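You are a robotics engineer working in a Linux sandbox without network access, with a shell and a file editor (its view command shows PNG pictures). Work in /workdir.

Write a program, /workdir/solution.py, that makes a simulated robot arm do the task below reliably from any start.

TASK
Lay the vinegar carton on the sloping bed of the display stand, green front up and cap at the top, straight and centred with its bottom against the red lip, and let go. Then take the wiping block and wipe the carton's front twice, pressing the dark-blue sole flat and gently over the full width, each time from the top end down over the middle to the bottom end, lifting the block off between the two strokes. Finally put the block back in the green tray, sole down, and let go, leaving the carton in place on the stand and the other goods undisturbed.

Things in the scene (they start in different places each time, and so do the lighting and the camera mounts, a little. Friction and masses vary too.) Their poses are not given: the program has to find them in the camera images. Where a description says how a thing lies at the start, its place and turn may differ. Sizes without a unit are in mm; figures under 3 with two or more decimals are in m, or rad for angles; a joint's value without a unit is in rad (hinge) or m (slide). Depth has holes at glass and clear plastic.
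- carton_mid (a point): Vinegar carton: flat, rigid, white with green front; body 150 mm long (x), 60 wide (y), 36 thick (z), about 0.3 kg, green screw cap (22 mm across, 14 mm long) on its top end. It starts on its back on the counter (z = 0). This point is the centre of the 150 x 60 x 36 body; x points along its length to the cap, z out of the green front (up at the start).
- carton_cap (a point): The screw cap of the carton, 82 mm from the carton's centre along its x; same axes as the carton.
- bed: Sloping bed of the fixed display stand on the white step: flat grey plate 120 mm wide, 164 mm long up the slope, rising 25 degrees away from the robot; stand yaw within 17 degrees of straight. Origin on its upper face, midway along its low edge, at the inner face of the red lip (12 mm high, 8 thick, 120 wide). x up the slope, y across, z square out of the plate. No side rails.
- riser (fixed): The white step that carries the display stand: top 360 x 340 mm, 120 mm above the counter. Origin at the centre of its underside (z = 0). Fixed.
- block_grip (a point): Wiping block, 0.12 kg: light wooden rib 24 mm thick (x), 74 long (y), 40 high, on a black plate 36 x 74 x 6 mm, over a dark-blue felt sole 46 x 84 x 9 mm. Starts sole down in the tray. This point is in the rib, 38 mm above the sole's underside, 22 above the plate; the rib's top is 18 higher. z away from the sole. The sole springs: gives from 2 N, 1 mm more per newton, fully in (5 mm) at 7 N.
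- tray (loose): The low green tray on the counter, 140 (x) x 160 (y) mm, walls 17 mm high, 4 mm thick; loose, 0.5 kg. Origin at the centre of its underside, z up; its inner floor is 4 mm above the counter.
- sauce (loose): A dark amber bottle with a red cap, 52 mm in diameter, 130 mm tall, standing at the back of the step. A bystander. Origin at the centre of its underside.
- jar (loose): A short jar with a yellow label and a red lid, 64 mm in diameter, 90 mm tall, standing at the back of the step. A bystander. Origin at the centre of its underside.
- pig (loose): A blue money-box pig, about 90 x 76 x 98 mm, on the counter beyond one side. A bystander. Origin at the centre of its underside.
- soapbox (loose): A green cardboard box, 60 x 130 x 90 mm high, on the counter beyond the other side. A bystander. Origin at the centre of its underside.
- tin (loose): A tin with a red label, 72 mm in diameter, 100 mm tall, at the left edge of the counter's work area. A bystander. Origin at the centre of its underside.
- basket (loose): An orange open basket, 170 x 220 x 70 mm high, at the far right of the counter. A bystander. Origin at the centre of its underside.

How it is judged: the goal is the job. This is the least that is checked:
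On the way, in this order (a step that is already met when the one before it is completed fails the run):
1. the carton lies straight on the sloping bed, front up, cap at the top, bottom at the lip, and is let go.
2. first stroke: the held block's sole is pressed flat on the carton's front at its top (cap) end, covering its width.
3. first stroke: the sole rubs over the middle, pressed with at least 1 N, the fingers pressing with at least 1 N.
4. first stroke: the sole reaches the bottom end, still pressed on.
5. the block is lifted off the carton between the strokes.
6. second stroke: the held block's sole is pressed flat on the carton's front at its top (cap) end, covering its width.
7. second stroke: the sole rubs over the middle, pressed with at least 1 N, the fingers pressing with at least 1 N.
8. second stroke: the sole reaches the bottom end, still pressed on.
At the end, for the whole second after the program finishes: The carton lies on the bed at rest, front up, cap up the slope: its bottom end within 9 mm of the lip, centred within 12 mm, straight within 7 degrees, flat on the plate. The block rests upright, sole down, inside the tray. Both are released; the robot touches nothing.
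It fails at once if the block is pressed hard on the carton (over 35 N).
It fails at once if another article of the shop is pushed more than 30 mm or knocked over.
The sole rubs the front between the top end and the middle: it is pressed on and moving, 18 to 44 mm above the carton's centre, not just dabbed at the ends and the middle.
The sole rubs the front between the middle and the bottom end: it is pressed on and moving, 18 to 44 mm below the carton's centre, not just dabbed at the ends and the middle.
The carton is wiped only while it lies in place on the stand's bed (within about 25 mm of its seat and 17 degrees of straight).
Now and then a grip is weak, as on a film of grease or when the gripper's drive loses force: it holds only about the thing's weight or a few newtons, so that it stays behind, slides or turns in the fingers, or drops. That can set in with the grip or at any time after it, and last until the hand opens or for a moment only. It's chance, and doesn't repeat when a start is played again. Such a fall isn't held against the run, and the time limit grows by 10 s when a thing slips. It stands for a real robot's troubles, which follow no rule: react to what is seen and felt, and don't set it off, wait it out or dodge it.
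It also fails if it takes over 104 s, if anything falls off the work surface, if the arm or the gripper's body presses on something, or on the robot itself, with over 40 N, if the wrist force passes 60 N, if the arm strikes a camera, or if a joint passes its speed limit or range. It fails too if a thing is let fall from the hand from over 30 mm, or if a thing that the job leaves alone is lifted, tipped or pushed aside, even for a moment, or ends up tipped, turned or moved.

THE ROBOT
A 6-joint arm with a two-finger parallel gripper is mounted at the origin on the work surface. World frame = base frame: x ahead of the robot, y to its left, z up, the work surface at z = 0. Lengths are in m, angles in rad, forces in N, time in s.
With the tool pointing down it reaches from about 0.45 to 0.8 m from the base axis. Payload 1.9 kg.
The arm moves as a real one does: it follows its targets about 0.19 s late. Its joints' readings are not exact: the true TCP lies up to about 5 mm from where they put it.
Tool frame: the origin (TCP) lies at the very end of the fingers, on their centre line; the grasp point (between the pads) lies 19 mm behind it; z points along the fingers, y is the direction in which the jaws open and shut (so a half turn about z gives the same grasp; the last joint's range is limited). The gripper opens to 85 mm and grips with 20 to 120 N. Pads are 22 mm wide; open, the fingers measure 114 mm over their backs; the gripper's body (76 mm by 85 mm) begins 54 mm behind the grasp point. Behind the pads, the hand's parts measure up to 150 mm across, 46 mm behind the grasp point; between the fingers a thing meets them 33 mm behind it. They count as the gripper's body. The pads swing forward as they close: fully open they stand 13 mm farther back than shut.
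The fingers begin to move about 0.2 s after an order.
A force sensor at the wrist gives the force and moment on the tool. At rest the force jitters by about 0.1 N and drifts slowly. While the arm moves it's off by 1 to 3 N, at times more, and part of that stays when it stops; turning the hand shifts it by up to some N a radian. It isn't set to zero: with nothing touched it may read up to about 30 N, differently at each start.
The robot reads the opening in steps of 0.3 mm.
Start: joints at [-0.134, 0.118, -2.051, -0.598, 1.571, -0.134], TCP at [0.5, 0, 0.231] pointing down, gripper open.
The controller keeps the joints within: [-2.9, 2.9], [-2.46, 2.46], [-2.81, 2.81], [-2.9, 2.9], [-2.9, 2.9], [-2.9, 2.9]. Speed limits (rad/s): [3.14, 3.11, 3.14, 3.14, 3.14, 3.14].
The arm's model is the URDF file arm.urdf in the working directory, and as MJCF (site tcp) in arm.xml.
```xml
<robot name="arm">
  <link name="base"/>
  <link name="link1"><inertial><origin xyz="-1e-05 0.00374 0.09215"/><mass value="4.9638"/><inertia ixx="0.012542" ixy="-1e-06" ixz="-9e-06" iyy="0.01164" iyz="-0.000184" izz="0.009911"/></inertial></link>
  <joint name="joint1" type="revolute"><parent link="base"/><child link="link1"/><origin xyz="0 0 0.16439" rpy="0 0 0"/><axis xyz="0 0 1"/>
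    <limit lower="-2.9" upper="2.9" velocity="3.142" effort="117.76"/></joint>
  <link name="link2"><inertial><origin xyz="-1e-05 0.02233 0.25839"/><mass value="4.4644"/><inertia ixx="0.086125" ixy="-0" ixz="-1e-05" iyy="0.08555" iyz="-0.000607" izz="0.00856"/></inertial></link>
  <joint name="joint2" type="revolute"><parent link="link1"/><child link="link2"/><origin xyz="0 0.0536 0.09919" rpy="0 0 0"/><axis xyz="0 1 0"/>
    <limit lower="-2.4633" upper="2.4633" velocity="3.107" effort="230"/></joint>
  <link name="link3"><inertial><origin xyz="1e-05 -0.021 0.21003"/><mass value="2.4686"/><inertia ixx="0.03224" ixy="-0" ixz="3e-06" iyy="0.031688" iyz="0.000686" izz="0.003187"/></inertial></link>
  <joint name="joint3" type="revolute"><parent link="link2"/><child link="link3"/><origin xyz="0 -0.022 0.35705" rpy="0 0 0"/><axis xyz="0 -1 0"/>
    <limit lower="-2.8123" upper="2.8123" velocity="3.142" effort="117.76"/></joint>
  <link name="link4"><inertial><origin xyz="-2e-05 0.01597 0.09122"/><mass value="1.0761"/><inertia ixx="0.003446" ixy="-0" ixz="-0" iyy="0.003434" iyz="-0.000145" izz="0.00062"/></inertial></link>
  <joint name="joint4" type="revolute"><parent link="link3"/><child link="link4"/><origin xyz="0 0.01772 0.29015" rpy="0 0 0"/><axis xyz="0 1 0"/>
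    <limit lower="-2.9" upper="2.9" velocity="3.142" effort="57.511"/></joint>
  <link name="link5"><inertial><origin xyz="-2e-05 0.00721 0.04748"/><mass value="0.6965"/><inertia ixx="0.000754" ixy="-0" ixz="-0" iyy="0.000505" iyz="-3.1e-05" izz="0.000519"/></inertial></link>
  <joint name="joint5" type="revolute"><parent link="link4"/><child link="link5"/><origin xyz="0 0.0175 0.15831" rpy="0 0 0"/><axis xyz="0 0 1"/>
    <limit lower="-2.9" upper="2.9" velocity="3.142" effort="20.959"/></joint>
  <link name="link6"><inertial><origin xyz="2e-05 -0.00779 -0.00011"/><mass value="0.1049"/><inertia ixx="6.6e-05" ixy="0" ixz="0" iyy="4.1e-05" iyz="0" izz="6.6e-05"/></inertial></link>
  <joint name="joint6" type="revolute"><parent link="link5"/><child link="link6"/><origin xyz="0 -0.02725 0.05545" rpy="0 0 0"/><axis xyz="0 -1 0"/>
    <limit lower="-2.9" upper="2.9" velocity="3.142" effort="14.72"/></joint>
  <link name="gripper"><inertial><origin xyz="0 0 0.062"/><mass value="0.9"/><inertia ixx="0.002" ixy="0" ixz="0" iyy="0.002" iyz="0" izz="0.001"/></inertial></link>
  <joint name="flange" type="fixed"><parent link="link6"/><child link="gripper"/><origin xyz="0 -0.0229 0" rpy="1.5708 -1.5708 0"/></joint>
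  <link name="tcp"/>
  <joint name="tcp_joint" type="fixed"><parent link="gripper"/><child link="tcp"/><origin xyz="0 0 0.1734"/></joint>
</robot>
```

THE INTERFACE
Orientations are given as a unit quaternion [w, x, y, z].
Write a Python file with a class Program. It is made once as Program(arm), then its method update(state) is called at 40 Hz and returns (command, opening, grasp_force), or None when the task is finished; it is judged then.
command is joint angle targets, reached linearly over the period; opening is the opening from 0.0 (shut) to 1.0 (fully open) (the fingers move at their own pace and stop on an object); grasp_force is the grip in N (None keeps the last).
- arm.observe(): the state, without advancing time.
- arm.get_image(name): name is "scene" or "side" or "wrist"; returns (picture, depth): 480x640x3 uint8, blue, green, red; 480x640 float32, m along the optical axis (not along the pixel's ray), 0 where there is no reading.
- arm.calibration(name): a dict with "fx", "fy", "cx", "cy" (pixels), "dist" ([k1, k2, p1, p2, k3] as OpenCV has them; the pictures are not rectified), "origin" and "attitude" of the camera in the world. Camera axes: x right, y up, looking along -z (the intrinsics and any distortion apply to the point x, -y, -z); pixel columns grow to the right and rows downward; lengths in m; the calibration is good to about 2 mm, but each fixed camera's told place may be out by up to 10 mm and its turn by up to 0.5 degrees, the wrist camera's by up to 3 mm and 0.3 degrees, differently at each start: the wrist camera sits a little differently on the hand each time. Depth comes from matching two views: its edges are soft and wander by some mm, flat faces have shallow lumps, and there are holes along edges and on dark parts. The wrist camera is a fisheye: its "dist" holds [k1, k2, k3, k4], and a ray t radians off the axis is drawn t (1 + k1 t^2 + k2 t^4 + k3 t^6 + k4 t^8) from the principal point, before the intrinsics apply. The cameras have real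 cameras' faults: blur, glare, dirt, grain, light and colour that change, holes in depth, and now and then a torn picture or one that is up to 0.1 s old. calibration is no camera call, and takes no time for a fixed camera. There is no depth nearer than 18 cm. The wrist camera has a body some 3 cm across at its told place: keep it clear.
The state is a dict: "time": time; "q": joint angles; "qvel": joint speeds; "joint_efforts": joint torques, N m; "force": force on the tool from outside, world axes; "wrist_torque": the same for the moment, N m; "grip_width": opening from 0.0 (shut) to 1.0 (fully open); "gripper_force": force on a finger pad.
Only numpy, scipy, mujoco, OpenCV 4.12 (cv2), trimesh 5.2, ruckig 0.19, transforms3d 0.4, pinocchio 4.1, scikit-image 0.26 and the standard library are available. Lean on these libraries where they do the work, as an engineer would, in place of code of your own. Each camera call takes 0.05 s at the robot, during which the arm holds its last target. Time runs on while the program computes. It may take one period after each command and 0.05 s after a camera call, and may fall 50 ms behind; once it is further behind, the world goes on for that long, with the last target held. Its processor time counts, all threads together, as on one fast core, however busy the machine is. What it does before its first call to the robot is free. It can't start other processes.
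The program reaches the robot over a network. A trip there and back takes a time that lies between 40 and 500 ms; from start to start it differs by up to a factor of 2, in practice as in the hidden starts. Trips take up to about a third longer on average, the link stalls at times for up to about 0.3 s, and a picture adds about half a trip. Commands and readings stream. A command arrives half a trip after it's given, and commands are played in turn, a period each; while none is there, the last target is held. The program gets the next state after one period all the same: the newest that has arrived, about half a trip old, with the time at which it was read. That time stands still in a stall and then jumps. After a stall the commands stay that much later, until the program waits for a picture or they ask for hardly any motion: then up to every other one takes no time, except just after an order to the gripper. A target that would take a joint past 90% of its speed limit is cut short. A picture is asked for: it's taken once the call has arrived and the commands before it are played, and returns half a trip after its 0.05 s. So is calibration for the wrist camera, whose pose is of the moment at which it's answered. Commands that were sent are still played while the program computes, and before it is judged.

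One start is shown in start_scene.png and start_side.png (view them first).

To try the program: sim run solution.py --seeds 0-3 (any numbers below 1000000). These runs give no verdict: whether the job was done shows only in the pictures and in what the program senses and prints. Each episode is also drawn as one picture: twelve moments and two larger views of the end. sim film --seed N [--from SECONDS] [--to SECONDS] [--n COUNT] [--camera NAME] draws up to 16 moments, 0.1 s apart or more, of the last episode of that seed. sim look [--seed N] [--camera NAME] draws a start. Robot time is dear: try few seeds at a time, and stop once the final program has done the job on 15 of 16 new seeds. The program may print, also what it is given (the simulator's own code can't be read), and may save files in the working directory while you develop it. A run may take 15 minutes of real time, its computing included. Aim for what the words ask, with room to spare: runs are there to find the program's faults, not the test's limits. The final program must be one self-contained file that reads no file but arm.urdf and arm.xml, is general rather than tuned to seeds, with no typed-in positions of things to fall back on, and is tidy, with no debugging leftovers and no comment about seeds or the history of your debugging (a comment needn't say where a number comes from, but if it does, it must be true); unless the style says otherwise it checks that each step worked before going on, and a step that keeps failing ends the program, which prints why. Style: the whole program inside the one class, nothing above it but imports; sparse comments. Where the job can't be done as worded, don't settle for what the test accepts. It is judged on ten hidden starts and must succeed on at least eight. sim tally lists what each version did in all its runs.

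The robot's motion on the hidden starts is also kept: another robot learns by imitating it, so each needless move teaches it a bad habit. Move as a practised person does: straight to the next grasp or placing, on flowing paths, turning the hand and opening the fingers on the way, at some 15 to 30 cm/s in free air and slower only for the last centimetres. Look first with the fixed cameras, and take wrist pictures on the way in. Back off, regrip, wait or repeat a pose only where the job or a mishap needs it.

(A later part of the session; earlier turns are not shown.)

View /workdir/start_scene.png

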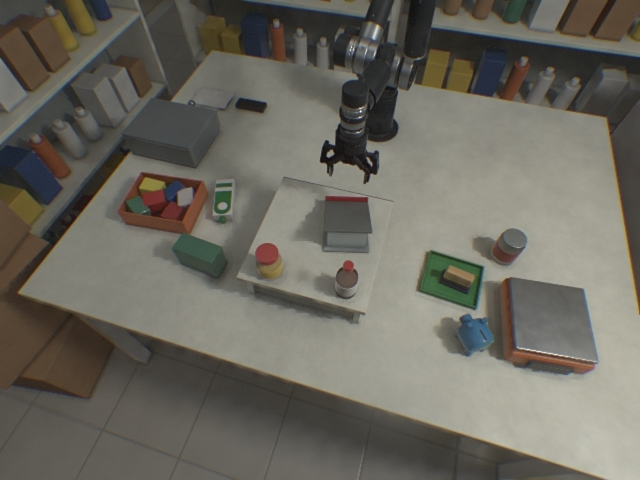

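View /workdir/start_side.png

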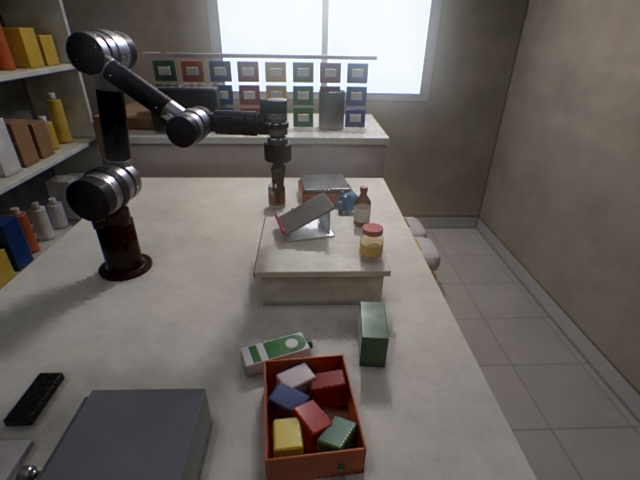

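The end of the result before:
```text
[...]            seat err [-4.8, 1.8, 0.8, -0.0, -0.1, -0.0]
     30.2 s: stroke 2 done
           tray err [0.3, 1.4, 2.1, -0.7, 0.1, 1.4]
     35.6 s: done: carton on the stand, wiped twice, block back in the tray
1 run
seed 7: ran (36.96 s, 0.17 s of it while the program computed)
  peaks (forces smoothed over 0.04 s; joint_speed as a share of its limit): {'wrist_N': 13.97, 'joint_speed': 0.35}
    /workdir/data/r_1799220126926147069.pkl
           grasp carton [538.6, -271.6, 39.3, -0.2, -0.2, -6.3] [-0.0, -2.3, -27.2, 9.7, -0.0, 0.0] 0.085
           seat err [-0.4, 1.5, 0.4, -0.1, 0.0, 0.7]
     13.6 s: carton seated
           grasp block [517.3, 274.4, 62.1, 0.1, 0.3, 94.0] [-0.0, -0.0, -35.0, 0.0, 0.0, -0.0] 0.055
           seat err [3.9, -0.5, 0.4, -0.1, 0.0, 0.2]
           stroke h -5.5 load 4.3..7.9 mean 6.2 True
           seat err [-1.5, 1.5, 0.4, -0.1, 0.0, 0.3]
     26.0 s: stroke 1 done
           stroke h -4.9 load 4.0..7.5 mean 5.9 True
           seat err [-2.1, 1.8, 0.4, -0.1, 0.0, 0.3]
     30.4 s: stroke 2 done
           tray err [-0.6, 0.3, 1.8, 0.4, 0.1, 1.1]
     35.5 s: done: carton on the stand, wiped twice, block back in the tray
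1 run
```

```bash
cd /workdir && cat solution.py
```

```bash
cd /workdir && md5sum solution.py && time sim run solution.py --seeds 400-407
```

```text
import itertools
from collections import deque
from types import SimpleNamespace

import cv2
import mujoco
import numpy as np
from scipy.ndimage import map_coordinates
from scipy.optimize import least_squares
from scipy.spatial.transform import Rotation


class Program:
    """Lays the carton on the stand, wipes it twice and puts the block back.

    Poses are 4x4 matrices with z up. The hand's is at the TCP with x towards the wrist camera,
    the carton's at the centre of its front with x towards the cap, and the block's at the centre
    of the rib's top with x along the rib. Steps are generators that yield once per period.
    """

    DT = 0.025
    FAST = 0.27
    ACCELERATION = 0.9
    TURN_RADIUS = 0.2  # m of path that one radian of turning counts as
    STROKE_TIME = 1.6
    TRIES = 4

    JAW = 0.085
    GRIP_FORCE = 40.0
    WEAK_FORCE = 33.0
    SLIP = 0.022  # how far a thing may have slid and still be held
    LOOK_HEIGHT = 0.125
    SHAFT_TOP = 0.15  # below this the hand only moves along its fingers, to clear the step

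    SLOPE = np.radians(25)
    BLOCK_HEIGHT = 0.056
    STROKE_END = 0.058
    SQUEEZE = 0.0038  # of the sole's 5 mm of spring travel

    X, Y, Z, ROLL, PITCH, YAW = range(6)

    def __init__(self, arm):
        cv2.setNumThreads(1)
        self.arm = arm
        self.model = mujoco.MjModel.from_xml_path("arm.xml")
        self.data = mujoco.MjData(self.model)
        # depth: of the TCP below the thing's top; landing: the height at which setting down turns to creeping
        self.carton = SimpleNamespace(name="carton", find=self._find_carton, guess=None, grip=None, span=None,
                                      length=0.150, width=0.060, depth=0.031, landing=0.002, openings=(0.085, 0.074))
        self.block = SimpleNamespace(name="block", find=self._find_block, guess=None, grip=None, span=None,
                                     length=0.074, width=0.024, depth=0.035, landing=-0.002, openings=(0.055, 0.042))
        self.front_pattern = self._front_pattern()
        self.rib_pattern = self._rib_pattern()
        self.lenses = {}
        self.bed = self.front = self.tray = None
        self.decoys = []
        self.fixtures = np.zeros((0, 3))
        self.strokes, self.turn, self.carton_in_doubt = 0, 0.0, False
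        self.tare = np.zeros(3)

        self._sense(arm.observe())
        self.q = np.array(self.state["q"])
        self.mount = np.linalg.inv(self.hand) @ self._lens("wrist").pose
        self.target = self.command = self._vector(self.hand)
        self.weights = np.hanning(10)[1:-1] / np.hanning(10).sum()
        self.recent = deque([self.target] * len(self.weights), maxlen=len(self.weights))
        self.opening = self.JAW
        self.job = self._job()

    def update(self, state):
        self._sense(state)
        try:
            next(self.job)
        except StopIteration:
            return None
        except RuntimeError as reason:
            self._say(f"giving up: {reason}")
            return None
        self.recent.append(self.target)
        self.command = self.weights @ np.array(self.recent)
        self.q = self._inverse(self._pose(self.command), self.q)
        return self.q, self.opening / self.JAW, self.GRIP_FORCE

    def _sense(self, state):
        self.state = state
        self.hand = self._forward(state["q"])
        self.width = state["grip_width"] * self.JAW

    def _say(self, text):
        print(f"{self.state['time']:5.1f} s: {text}")

    # The job

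    def _job(self):
        yield from self._survey()
        for _ in range(self.TRIES + 1):
            if self.front is None:
                yield from self._seat_carton()
            pose, view = yield from self._locate(self.block)
            if self.tray is None:
                self.tray = self._find_tray(view, pose)
            if self.strokes >= 2 and self._in_tray(pose):
                if self.carton_in_doubt:
                    yield from self._seat_carton()
                self._say("done: carton on the stand, wiped twice, block back in the tray")
                return
            if (yield from self._pick(self.block, pose, view)):
                yield from self._use_block()
        raise RuntimeError("could not finish wiping and put the block back")

    def _survey(self):
        scene = self._view("scene")
        self.carton.guess = self._find_carton(scene)
        self.block.guess = self._spot_block(scene)
        if self.block.guess is not None:
            self.decoys = [pose for pose in self._spot_wood(scene)
                           if np.linalg.norm(pose[:3, 3] - self.block.guess[:3, 3]) > 0.06]
        for attempt in range(self.TRIES):
            view = self._view("wrist")
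            self.bed = self._find_bed(view)
            if self.bed is not None:
                self.fixtures = self._surfaces(view, above=0.1)
                return
            if attempt:
                yield from self._move((self._pose(self.target) @ self._shift(z=0.05), self.FAST))
                yield from self._hold(0.5)
        raise RuntimeError("cannot see the stand's lip")

    def _seat_carton(self):
        for attempt in range(self.TRIES + 1):
            pose, view = yield from self._locate(self.carton)
            if np.linalg.norm(pose[:3, 3] - self._seat()[:3, 3]) < 0.03:
                bed = self._find_bed(view)
                if bed is not None and np.linalg.norm(bed[:3, 3] - self.bed[:3, 3]) < 0.01:
                    self.bed = bed
            if self._seated(pose):
                self.front = self.carton.guess = pose
                self._say("carton seated")
                return
            if attempt < self.TRIES and (yield from self._pick(self.carton, pose, view)):
                yield from self._lay_carton()
        raise RuntimeError("could not seat the carton")

    def _seat(self):
        return self.bed @ self._shift(0.075, 0, 0.036)

    def _seated(self, pose, slack=1.0):
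        error = np.abs(self._offset(self._seat(), pose))
        return np.all(error < slack * np.array([0.005, 0.007, 0.005, 0.06, 0.06, 0.065]))

    def _in_tray(self, pose):
        error = self._offset(self.tray, pose)
        return np.hypot(*error[:2]) < 0.025 and abs(error[self.Z]) < 0.01 and pose[2, 2] > 0.995

    def _lay_carton(self):
        carton = self.carton

        def at(gap, height):
            return self._seat() @ self._shift(gap, 0, height) @ np.linalg.inv(carton.grip)

        if not (yield from self._carry(carton, at(0.004, 0.045))):
            return
        yield from self._hold()
        doubt = 0.003 * self._leaning(carton) if self._see_held_carton() else self.SLIP
        up, normal = self.bed[:3, 0], self.bed[:3, 2]
        if not self._lost(carton):
            yield from self._set_down(carton, at(0.004, 0), normal, doubt=doubt)
        if self._lost(carton):
            yield from self._give_chase(carton)
            return

        def at_lip():
            force = self.state["force"] - self.tare
            return force @ up - 0.8 * max(force @ normal, 0) > 2.5

        yield from self._feel([(self._shifted(self._pose(self.target), -0.004 * up), 0.015)], up, at_lip, 0.008)
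        yield from self._release(self.JAW)
        carton.guess = self._seat()

    def _use_block(self):
        block, over = self.block, self._level(loaded=True)
        if self.strokes < 2:
            across = (self.front @ self._shift(yaw=turn) for turn in (np.pi / 2, -np.pi / 2))
            self.turn = self._offset(self.front, self._nearest(across, self.target[5]))[self.YAW]
            if not (yield from self._carry(block, self._sole_at(self.STROKE_END, 0.035))):
                return
            yield from self._wipe()
            over = self.bed[2, 3] + 0.1
        if not self._lost(block):
            home = self._nearest((self.tray, self.tray @ self._shift(yaw=np.pi)), self.target[5])
            yield from self._set_down(block, home @ np.linalg.inv(block.grip), home[:3, 2], over=over)
        if self._lost(block):
            yield from self._give_chase(block)
            return
        yield from self._release(block.openings[0])
        block.guess = home

    def _wipe(self):
        block = self.block
        yield from self._hold(0.2)
        shifted = self._inspect(at_top=True)
        for attempt in range(self.TRIES):
            if self.front is None or self._lost(block):
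                return
            back = [(self._sole_at(-self.STROKE_END, 0.03), 0.15, 0.04),
                    (self._sole_at(self.STROKE_END, 0.03), 0.22, 0.04)] if attempt else []
            if not shifted:
                yield from self._move(*back, (self._sole_at(self.STROKE_END, 0.006), 0.08),
                                      stop=lambda: self._lost(block))
            height = yield from self._press(wary=shifted)
            if height is not None and (shifted or height > 0.002 or self._weak(block)):
                yield from self._regrip(self.STROKE_END)
                height = yield from self._press(wary=True)
            if height is None:
                return
            rubbed = yield from self._stroke(height)
            if self._lost(block):
                return
            pushed_up = self._commanded_height() < max(height - 0.003, -0.009)
            shifted = self._inspect(at_top=False) or pushed_up
            if rubbed and self.front is not None:
                self.strokes += 1
                self._say(f"stroke {self.strokes} done")
            else:
                self._say("that stroke does not count")
            if self.front is not None and (shifted or self._weak(block)):
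                yield from self._regrip(-self.STROKE_END)
                shifted = False
            if self.strokes >= 2:
                return

    def _sole_at(self, along, height):
        pose = self.front @ self._shift(along, 0, height + self.BLOCK_HEIGHT, yaw=self.turn)
        return pose @ np.linalg.inv(self.block.grip)

    def _sole(self):
        """The sole's measured place along and above the carton's front, and the load on it."""
        normal = self.front[:3, 2]
        along, _, height = (self.hand[:3, 3] - self._sole_at(0, 0)[:3, 3]) @ self.front[:3, :3]
        return along, height, (self.state["force"] - self.tare) @ normal

    def _commanded_height(self):
        return (self.target[:3] - self._sole_at(0, 0)[:3, 3]) @ self.front[:3, 2]

    def _pressing_height(self, height, load):
        """The height that gives the wanted squeeze, going by the sole's spring. It is reckoned from
        the measured height, so the link's delay cannot make the hand overshoot."""
        return height + np.interp(load, (1, 2, 7, 47), (-0.0015, 0, 0.005, 0.01)) - self.SQUEEZE

    def _press(self, wary):
        """Presses the sole on the top end; returns the height to stroke at, or None.
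        When `wary`, the hand starts from rest and the contact may come at any height."""
        height = self._commanded_height()
        if not wary or height > 0.02:
            self.tare = np.array(self.state["force"])
        settled = 0
        for _ in range(240):
            along, seen, load = self._sole()
            if not wary and seen > 0.0045 and (load < 5 or along < 0.04):
                self.tare += 0.3 * (self.state["force"] - self.tare)
                load = 0
            goal = self._pressing_height(seen, load)
            if load < 1.5:
                goal = min(goal, height) if wary else min(goal, height, -0.003)
            height += np.clip(goal - height, -0.02 * self.DT, 0.02 * self.DT)
            settled = settled + 1 if 3.5 < load < 9 else 0
            if settled >= 4:
                return height
            if height < -0.02 or self._lost(self.block):
                break
            self.target = self._vector(self._sole_at(self.STROKE_END, height))
            yield
        return None

    def _stroke(self, height):
        """Rubs from the top end to the bottom end; returns whether the sole stayed pressed on."""
        steps = round(self.STROKE_TIME / self.DT)
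        loads = [self._sole()[2]]
        for step in range(1, steps + 100):
            along, seen, load = self._sole()
            loads.append(load)
            load = np.mean(loads[-5:])
            if not 4.5 < load < 8.5:
                height += np.clip(0.15 * (self._pressing_height(seen, load) - height), -0.0004, 0.0004)
            if self._lost(self.block):
                return False
            share = (1 - np.cos(np.pi * min(step / steps, 1))) / 2
            self.target = self._vector(self._sole_at(self.STROKE_END * (1 - 2 * share), height))
            if step > steps + len(self.weights) and along < 0.01 - self.STROKE_END:
                return np.convolve(loads, np.ones(4) / 4, "valid").min() > 1.3
            yield
        return False

    def _inspect(self, at_top):
        """Checks the carton beside the held block; returns whether the block has shifted in the hand."""
        view = self._view("wrist")
        points, wanted = self.front_pattern
        seen = points[:, 0] < 0.01 if at_top else points[:, 0] > -0.01
        starts = self._grid(self.front, x=np.arange(-0.03, 0.031, 0.01), y=np.arange(-0.03, 0.031, 0.01),
                            yaw=np.arange(-0.3, 0.31, 0.15))
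        pose, score = self._fit(view, view.green, (points[seen], wanted[seen]), starts, (self.X, self.Y, self.YAW))
        if score > 0.75 and not self._seated(pose, slack=1.7):
            self._say("the carton has moved")
            self.carton.guess, self.front = pose, None
        elif score > 0.75 and at_top:
            self.front = self.front @ self._shift(y=self._offset(self.front, pose)[self.Y])
            self.carton_in_doubt = False
        shifted = abs(self._rib_slip(view)) > 0.0045
        if shifted:
            self._say("the block has shifted in the fingers")
        return shifted

    def _regrip(self, along):
        """Takes a fresh hold of the block while it stands on the carton."""
        self._say("gripping the block afresh")
        block = self.block
        yield from self._release(block.width + 0.012)
        yield from self._move((self._sole_at(along, 0), 0.05))
        yield from self._hold(0.1)
        if (yield from self._close(block)):
            block.grip[0, 3] += self._rib_slip(self._view("wrist"))
            yield from self._move((self._sole_at(along, 0), 0.05))

    # Finding, picking and setting down

    def _level(self, loaded=False):
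        """The height at which the TCP may cross the stand."""
        return self.bed[2, 3] + (0.075 if self.front is None else 0.125) + 0.027 * loaded

    def _locate(self, thing):
        """Goes to look at a thing from above; returns its pose and the picture."""
        for attempt in range(self.TRIES - 1):
            if thing.guess is None:
                thing.guess = self._search(thing, "side" if attempt % 2 else "scene")
            if thing.guess is None:
                continue
            look = self._vector(thing.guess)
< truncated lines 338-623 >
...r_[pose[:3, 3], tilt[:2], np.arctan2(flat[1, 0], flat[0, 0])]

    def _vector(self, pose):
        """The pose's six numbers, with the yaw unwrapped as the last joint's range has it."""
        vector, neutral = self._offset(np.eye(4), pose), self._neutral(pose)
        vector[5] = neutral + (vector[5] - neutral + np.pi) % (2 * np.pi) - np.pi
        return vector

    @staticmethod
    def _neutral(pose):
        """Roughly the yaw that puts the last joint in the middle of its range."""
        return np.arctan2(pose[1, 3], pose[0, 3]) - 0.12

    def _nearest(self, poses, yaw):
        return min(poses, key=lambda pose: abs(self._vector(pose)[5] - yaw))

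    @staticmethod
    def _shifted(pose, step):
        pose = pose.copy()
        pose[:3, 3] += step
        return pose

    @staticmethod
    def _local(frame, points):
        return (points - frame[:3, 3]) @ frame[:3, :3]

    def _grid(self, pose, x=(0,), y=(0,), z=(0,), pitch=(0,), yaw=(0,)):
        turns = np.array([self._shift(pitch=p, yaw=w) for p in pitch for w in yaw])
        steps = np.zeros((len(x) * len(y) * len(z), 1, 4, 4))
        steps[:, 0, :3, 3] = list(itertools.product(x, y, z))
        return pose @ (turns + steps).reshape(-1, 4, 4)

    # Pictures

    def _lens(self, name):
        """A camera's pose (OpenCV's axes) and the maps that turn its pictures into a pinhole camera's."""
        if name not in self.lenses:
            told = self.arm.calibration(name)
            raw = np.array([[told["fx"], 0, told["cx"]], [0, told["fy"], told["cy"]], [0, 0, 1]])
            size = (800, 600) if name == "wrist" else (640, 480)
            focal, centre = told["fx"], (np.array(size) - 1) / 2
            ideal = np.array([[focal, 0, centre[0]], [0, focal, centre[1]], [0, 0, 1]])
            model = cv2.fisheye if len(told["dist"]) == 4 else cv2
            maps = model.initUndistortRectifyMap(raw, np.array(told["dist"]), np.eye(3), ideal, size, cv2.CV_32FC1)
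            u, v = np.meshgrid(*((np.arange(n) - c) / focal for n, c in zip(size, centre)))
            pose = np.eye(4)
            pose[:3, :3] = Rotation.from_quat(np.roll(told["attitude"], -1)).as_matrix() * [1, -1, -1]
            pose[:3, 3] = told["origin"]
            self.lenses[name] = SimpleNamespace(pose=pose, maps=maps, focal=focal, centre=centre,
                                                rays=np.dstack([u, v, np.ones_like(u)]).astype(np.float32))
        return self.lenses[name]

    def _view(self, name):
        lens = self._lens(name)
        picture, depth = self.arm.get_image(name)
        self._sense(self.arm.observe())
        pose = self.hand @ self.mount if name == "wrist" else lens.pose
        depth = cv2.remap(cv2.medianBlur(depth, 3), *lens.maps, cv2.INTER_NEAREST)
        points = cv2.transform(lens.rays * depth[..., None], pose[:3].astype(np.float32))
        x, y, z = cv2.split(points)
        valid = (depth > 0) & (x > 0.15) & (x < 0.98) & (np.abs(y) < 0.65) & (z > -0.04) & (z < 0.33)
        if name != "wrist":
            level = self._level_counter(points[::6, ::6][valid[::6, ::6]])
            pose, points = level @ pose, cv2.transform(points, level[:3].astype(np.float32))

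        sample = picture[::8, ::8].reshape(-1, 3).astype(float)
        grey = sample[np.ptp(sample, axis=1) < 0.35 * sample.mean(axis=1)]
        white = np.median(grey[grey.sum(axis=1) >= np.median(grey.sum(axis=1))], axis=0) if len(grey) else [128] * 3
        picture = cv2.remap(picture, *lens.maps, cv2.INTER_LINEAR).astype(np.float32)
        b, g, r = (c / np.float32(w) for c, w in zip(cv2.split(cv2.GaussianBlur(picture, (0, 0), 0.8)), white))
        total = (b + g + r) / 3 + 0.1
        return SimpleNamespace(
            pose=pose, lens=lens, points=points, depth=depth, valid=valid, close=name == "wrist",
            green=((g - np.maximum(r, b)) / total).clip(0), red=(r - np.maximum(g, b)) / total,
            wood=(r - b > 0.1 * total) & (g - b > 0.4 * (r - b)) & (g - b < 0.8 * (r - b)) & (r - b < 0.75 * total),
            dark=(r < 0.4) & (b > 0.9 * r), light=(r + 1.5 * (r - b)).clip(0, 0.7))

    def _level_counter(self, points):
        """The small correction that puts the counter at z = 0."""
        points = points[np.abs(points[:, 2]) < 0.03]
        plane = self._plane(points, 0.006)
        return self._shift(*plane[:2, 3]) @ np.linalg.inv(plane)

    def _plane(self, points, tolerance):
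        """The frame, without yaw, of the plane on which most of the points lie."""
        points = points[::len(points) // 2000 + 1].astype(float)
        keep = np.ones(len(points), bool)
        for _ in range(3):
            centre = points[keep].mean(axis=0)
            normal = np.linalg.eigh(np.cov(points[keep].T))[1][:, 0]
            distance = np.abs((points - centre) @ normal)
            keep = distance <= max(tolerance, np.percentile(distance, 70))
        frame = np.eye(4)
        frame[:3, 2], frame[:3, 3] = normal * np.copysign(1, normal[2]), centre
        return self._pose(np.r_[self._offset(np.eye(4), frame)[:5], 0])

    def _rectangle(self, frame, points):
        """The smallest rectangle round points in a frame's plane: pose (x along it), length, width."""
        (x, y), (a, b), angle = cv2.minAreaRect(self._local(frame, points)[:, :2].astype(np.float32))
        return frame @ self._shift(x, y, yaw=np.radians(angle + 90 * (a < b))), max(a, b), min(a, b)

    @staticmethod
    def _blobs(mask, least):
        """The connected parts of a mask, each as a window of the picture and a mask within it."""
        count, labels, stats, _ = cv2.connectedComponentsWithStats(mask.astype(np.uint8), connectivity=4)
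        for label in np.flatnonzero(stats[1:, 4] >= least) + 1:
            left, top, width, height, _ = stats[label]
            window = np.s_[max(top - 6, 0):top + height + 6, max(left - 6, 0):left + width + 6]
            yield window, labels[window] == label

    @staticmethod
    def _smooth(view):
        """The pixels that lie on a surface, not on the smear at its edge."""
        step = cv2.morphologyEx(view.depth, cv2.MORPH_GRADIENT, np.ones((3, 3), np.uint8))
        return view.valid & (step < 7 * view.depth / view.lens.focal)

    def _surfaces(self, view, above=-1.0):
        keep = cv2.erode(self._smooth(view).astype(np.uint8), np.ones((3, 3), np.uint8))[::4, ::4] > 0
        points = view.points[::4, ::4][keep]
        return points[points[:, 2] > above]

    @staticmethod
    def _front_pattern():
        """Points on the carton's front, and how green each is: an arch with a white disc, and a stripe."""
        x, y = (a.ravel() for a in np.meshgrid(np.arange(-73.5, 74, 2.1), np.arange(-29, 29.1, 2.0)))
        arch = np.minimum.reduce([26.3 - np.hypot(np.maximum(x - 45.3, 0), y), x + 22.9, np.hypot(x - 39.2, y) - 15.5])
        stripe = np.minimum(8.4 - np.abs(x + 48.4), 26.3 - np.abs(y))
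        return np.c_[x, y, 0 * x] / 1000, np.tanh(np.maximum(arch, stripe) / 0.8)

    @staticmethod
    def _rib_pattern():
        """Points in the plane of the rib's near end, around its foot, and whether each is on the wood."""
        z, y = (a.ravel() for a in np.meshgrid(np.arange(-58, -24, 1.5), np.arange(-15.5, 16, 1.0)))
        return np.c_[37 + 0 * z, y, z] / 1000, np.tanh(np.minimum(11.7 - np.abs(y), (z + 40) / 3) / 0.8)

    def _fit(self, view, feature, pattern, starts, axes):
        """Aligns a pattern with a feature picture from the best of some starts; returns pose and correlation."""
        points, wanted = pattern
        into_camera = np.linalg.inv(view.pose)

        def standard(values):
            values = values - values.mean(axis=-1, keepdims=True)
            return values / (np.linalg.norm(values, axis=-1, keepdims=True) + 1e-6)

        def sample(poses, points, order):
            poses = into_camera @ poses
            x, y, z = np.moveaxis(poses[..., :3, :3] @ points.T + poses[..., :3, 3:], -2, 0)
            rows, columns = (view.lens.focal * a / z + c for a, c in zip((y, x), view.lens.centre[::-1]))
            return standard(map_coordinates(feature, [rows, columns], order=order, output=float))

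        few = np.s_[::len(points) // 200 | 1]
        start = starts[np.argmax(sample(starts, points[few], 0) @ standard(wanted[few]))]
        wanted, units = standard(wanted), np.repeat([0.001, 0.02], 3)

        def moved(steps):
            vector = np.zeros(6)
            vector[list(axes)] = steps - 100
            return start @ self._pose(vector * units)

        fit = least_squares(lambda steps: sample(moved(steps), points, 1) - wanted, np.full(len(axes), 100.0),
                            diff_step=0.004, max_nfev=16, ftol=1e-3)
        return moved(fit.x), 1 - fit.cost

    def _find_carton(self, view, guess=None):
        best, best_score = None, 0.7 if view.close else 0.6
        for window, part in self._blobs(view.valid & (view.green > 0.06), 600 if view.close else 50):
            points = view.points[window][part]
            plane = self._plane(points, 0.002 if view.close else 0.006)
            _, length, width = self._rectangle(plane, points)
            if not (0.04 < length < 0.17 and 0.025 < width < 0.075 and plane[2, 3] > 0.02 and plane[2, 2] > 0.5):
                continue
            if guess is not None and np.linalg.norm(plane[:3, 3] - guess[:3, 3]) > 0.12:
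                continue
            starts = (self._grid(plane, yaw=np.arange(0, 2 * np.pi, np.pi / 16))[:, None]
                      @ self._grid(np.eye(4), x=np.arange(-0.036, 0.005, 0.008), y=(-0.005, 0, 0.005)))
            pose, score = self._fit(view, view.green, self.front_pattern, starts.reshape(-1, 4, 4),
                                    (self.X, self.Y, self.YAW))
            if score > best_score:
                best, best_score = pose, score
        return best

    def _spot_block(self, view):
        """The block's rough pose from a fixed camera: what stands in the tray, or else new wood elsewhere."""
        z = view.points[..., 2]
        raised = view.points[self._smooth(view) & (z > 0.046) & (z < 0.07) & (view.green < 0.06)]
        for window, part in self._blobs(view.valid & (z < 0.022) & (view.green > 0.05), 400):
            tray, length, width = self._rectangle(np.eye(4), view.points[window][part])
            inside = raised[np.all(np.abs(self._local(tray, raised)[:, :2]) < (0.07, 0.06), axis=1)]
            if 0.12 < length < 0.21 and 0.09 < width < 0.18 and len(inside) > 30:
                centre = np.median(inside, axis=0)
                along = np.linalg.eigh(np.cov(inside[:, :2].T))[1][:, 1]
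                return self._shift(*centre[:2], 0.06, yaw=np.arctan2(along[1], along[0]))
        for pose in self._spot_wood(view):
            if all(np.linalg.norm(pose[:3, 3] - decoy[:3, 3]) > 0.04 for decoy in self.decoys):
                return pose
        return None

    def _spot_wood(self, view):
        """Wood-coloured things of about the rib's size, those with most dark beside them first."""
        found, square = [], np.ones((3, 3), np.uint8)
        mask = cv2.morphologyEx(cv2.morphologyEx(view.wood.astype(np.uint8), cv2.MORPH_CLOSE, square),
                                cv2.MORPH_OPEN, square) & view.valid
        for window, part in self._blobs(mask, 40):
            points = view.points[window][part]
            height = np.percentile(points[:, 2], 85)
            pose, length, width = self._rectangle(self._shift(z=height), points[points[:, 2] > height - 0.015])
            ring = (cv2.dilate(part.astype(np.uint8), square, iterations=5) > 0) & ~part
            dark = np.mean(view.dark[window][ring])
            if 0.025 < length < 0.105 and width < 0.06 and height > 0.015 and dark > 0.02:
                found.append((dark, pose))
        return [pose for _, pose in sorted(found, key=lambda item: -item[0])]

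    def _find_block(self, view, guess):
        """The rib's top: a flat patch of the right size, near the guess, that stands above its surroundings."""
        near = cv2.inRange(view.points, guess[:3, 3] - 0.085, guess[:3, 3] + 0.085) > 0
        surfaces = self._surfaces(view)
        best, best_error = None, 0.012
        for window, part in self._blobs(near & self._smooth(view) & ~view.dark & (view.green < 0.08), 800):
            points = view.points[window][part]
            plane = self._plane(points, 0.001)
            pose, length, width = self._rectangle(plane, points[np.abs(self._local(plane, points)[:, 2]) < 0.0025])
            error = abs(length - 0.071) + abs(width - 0.022)
            if error > best_error or pose[2, 2] < 0.75:
                continue
            x, y, z = self._local(pose, surfaces).T
            beside = z[(np.abs(x) < 0.04) & (np.abs(y) > 0.015) & (np.abs(y) < 0.035)]
            if len(beside) > 10 and np.mean(beside < -0.03) > 0.6:
                best, best_error = pose, error
        return best

    def _find_tray(self, view, block):
        """The block's pose when it stands in the middle of the tray, or else where it stands now."""
        home = self._pose(self._vector(block) * [1, 1, 1, 0, 0, 1])
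        floor = self._shift(z=block[2, 3] - self.BLOCK_HEIGHT)
        low = np.abs(view.points[..., 2] - floor[2, 3] - 0.005) < 0.013
        for window, part in self._blobs(view.valid & low & (view.green > 0.08), 5000):
            pose, length, width = self._rectangle(floor, view.points[window][part])
            if abs(length - 0.16) < 0.012 and abs(width - 0.14) < 0.012:
                home[:2, 3] = pose[:2, 3]
        return home

    def _find_bed(self, view):
        z = view.points[..., 2]
        smooth = self._smooth(view)
        lip = view.points[smooth & (view.red > 0.25) & (z > 0.135) & (z < 0.185)].astype(float)
        if len(lip) < 300:
            return None
        lip = lip[np.abs(lip[:, 0] - np.median(lip[:, 0])) < 0.05]
        across = np.linalg.eigh(np.cov(lip[:, :2].T))[1][:, 1]
        frame = self._shift(*lip.mean(axis=0), yaw=np.arctan(-across[0] / across[1])) @ self._shift(pitch=-self.SLOPE)
        lip = self._local(frame, lip)
        top = np.percentile(lip[:, 2], 75)
        plate = self._local(frame, view.points[::2, ::2][smooth[::2, ::2]])
        plate = plate[(np.abs(plate[:, 0] - 0.03) < 0.018) & (np.abs(plate[:, 1]) < 0.1)
                      & (np.abs(plate[:, 2] - top + 0.012) < 0.003)]
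        right, left = np.percentile(np.r_[lip[:, 1], plate[:, 1]], (0.3, 99.7))
        if not 0.07 < left - right < 0.128 or abs(across[0]) > 0.4:
            return None
        middle = (left + right) / 2
        if left - right < 0.112:
            camera = self._local(frame, view.pose[:3, 3])[1]
            middle = right + 0.059 if middle > camera else left - 0.059
        face = lip[lip[:, 2] > top - 0.002, 0]
        height = np.median(plate[:, 2]) if len(plate) > 50 else top - 0.012
        return frame @ self._shift(np.percentile(face, (5, 95)).mean() + 0.004, middle, height)
```

```text
15a9a1347c14e8376dfa971bcbd97c43  solution.py
seed 400: ran (34.62 s, 0.05 s of it while the program computed)
  peaks (forces smoothed over 0.04 s; joint_speed as a share of its limit): {'wrist_N': 12.96, 'joint_speed': 0.38}
  printed:
     12.3 s: carton seated
     23.9 s: stroke 1 done
     28.1 s: stroke 2 done
     33.3 s: done: carton on the stand, wiped twice, block back in the tray
seed 401: ran (33.19 s, 0.17 s of it while the program computed)
  peaks (forces smoothed over 0.04 s; joint_speed as a share of its limit): {'wrist_N': 11.11, 'joint_speed': 0.39}
  printed:
     10.7 s: carton seated
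     22.6 s: stroke 1 done
     26.6 s: stroke 2 done
     31.8 s: done: carton on the stand, wiped twice, block back in the tray
seed 402: ran (35.75 s, 0.05 s of it while the program computed)
  peaks (forces smoothed over 0.04 s; joint_speed as a share of its limit): {'wrist_N': 12.79, 'joint_speed': 0.34}
  printed:
     12.6 s: carton seated
     24.6 s: stroke 1 done
     29.0 s: stroke 2 done
     34.4 s: done: carton on the stand, wiped twice, block back in the tray
seed 403: ran (36.34 s, 0.28 s of it while the program computed)
  peaks (forces smoothed over 0.04 s; joint_speed as a share of its limit): {'wrist_N': 14.26, 'joint_speed': 0.28}
  printed:
     12.6 s: carton seated
     25.1 s: stroke 1 done
     29.2 s: stroke 2 done
     35.0 s: done: carton on the stand, wiped twice, block back in the tray
seed 404: ran (36.65 s, 0.25 s of it while the program computed)
  peaks (forces smoothed over 0.04 s; joint_speed as a share of its limit): {'wrist_N': 15.15, 'joint_speed': 0.42}
  printed:
     14.9 s: carton seated
     26.2 s: stroke 1 done
     30.3 s: stroke 2 done
     35.3 s: done: carton on the stand, wiped twice, block back in the tray
seed 405: ran (34.09 s, 0.4 s of it while the program computed)
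  peaks (forces smoothed over 0.04 s; joint_speed as a share of its limit): {'wrist_N': 12.74, 'joint_speed': 0.33}
  printed:
     12.1 s: carton seated
     23.6 s: stroke 1 done
     27.6 s: stroke 2 done
     32.7 s: done: carton on the stand, wiped twice, block back in the tray
seed 406: ran (36.13 s, 0.27 s of it while the program computed)
  peaks (forces smoothed over 0.04 s; joint_speed as a share of its limit): {'wrist_N': 14.79, 'joint_speed': 0.29}
  printed:
     13.8 s: carton seated
     25.3 s: stroke 1 done
     29.4 s: stroke 2 done
     34.8 s: done: carton on the stand, wiped twice, block back in the tray
seed 407: ran (39.08 s, 0.16 s of it while the program computed)
  peaks (forces smoothed over 0.04 s; joint_speed as a share of its limit): {'wrist_N': 21.42, 'joint_speed': 0.41}
  printed:
     14.3 s: carton seated
     26.3 s: stroke 1 done
     30.7 s: stroke 2 done
     30.7 s: gripping the block afresh
     37.7 s: done: carton on the stand, wiped twice, block back in the tray
seed 400 drawn, picture: /workdir/pics/film_101_400.png
seed 401 drawn, picture: /workdir/pics/film_101_401.png
seed 402 drawn, picture: /workdir/pics/film_101_402.png
seed 403 drawn, picture: /workdir/pics/film_101_403.png
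seed 404 drawn, picture: /workdir/pics/film_101_404.png
seed 405 drawn, picture: /workdir/pics/film_101_405.png
seed 406 drawn, picture: /workdir/pics/film_101_406.png
seed 407 drawn, picture: /workdir/pics/film_101_407.png
8 run

real	1m48.441s
user	0m0.036s
sys	0m0.004s
```

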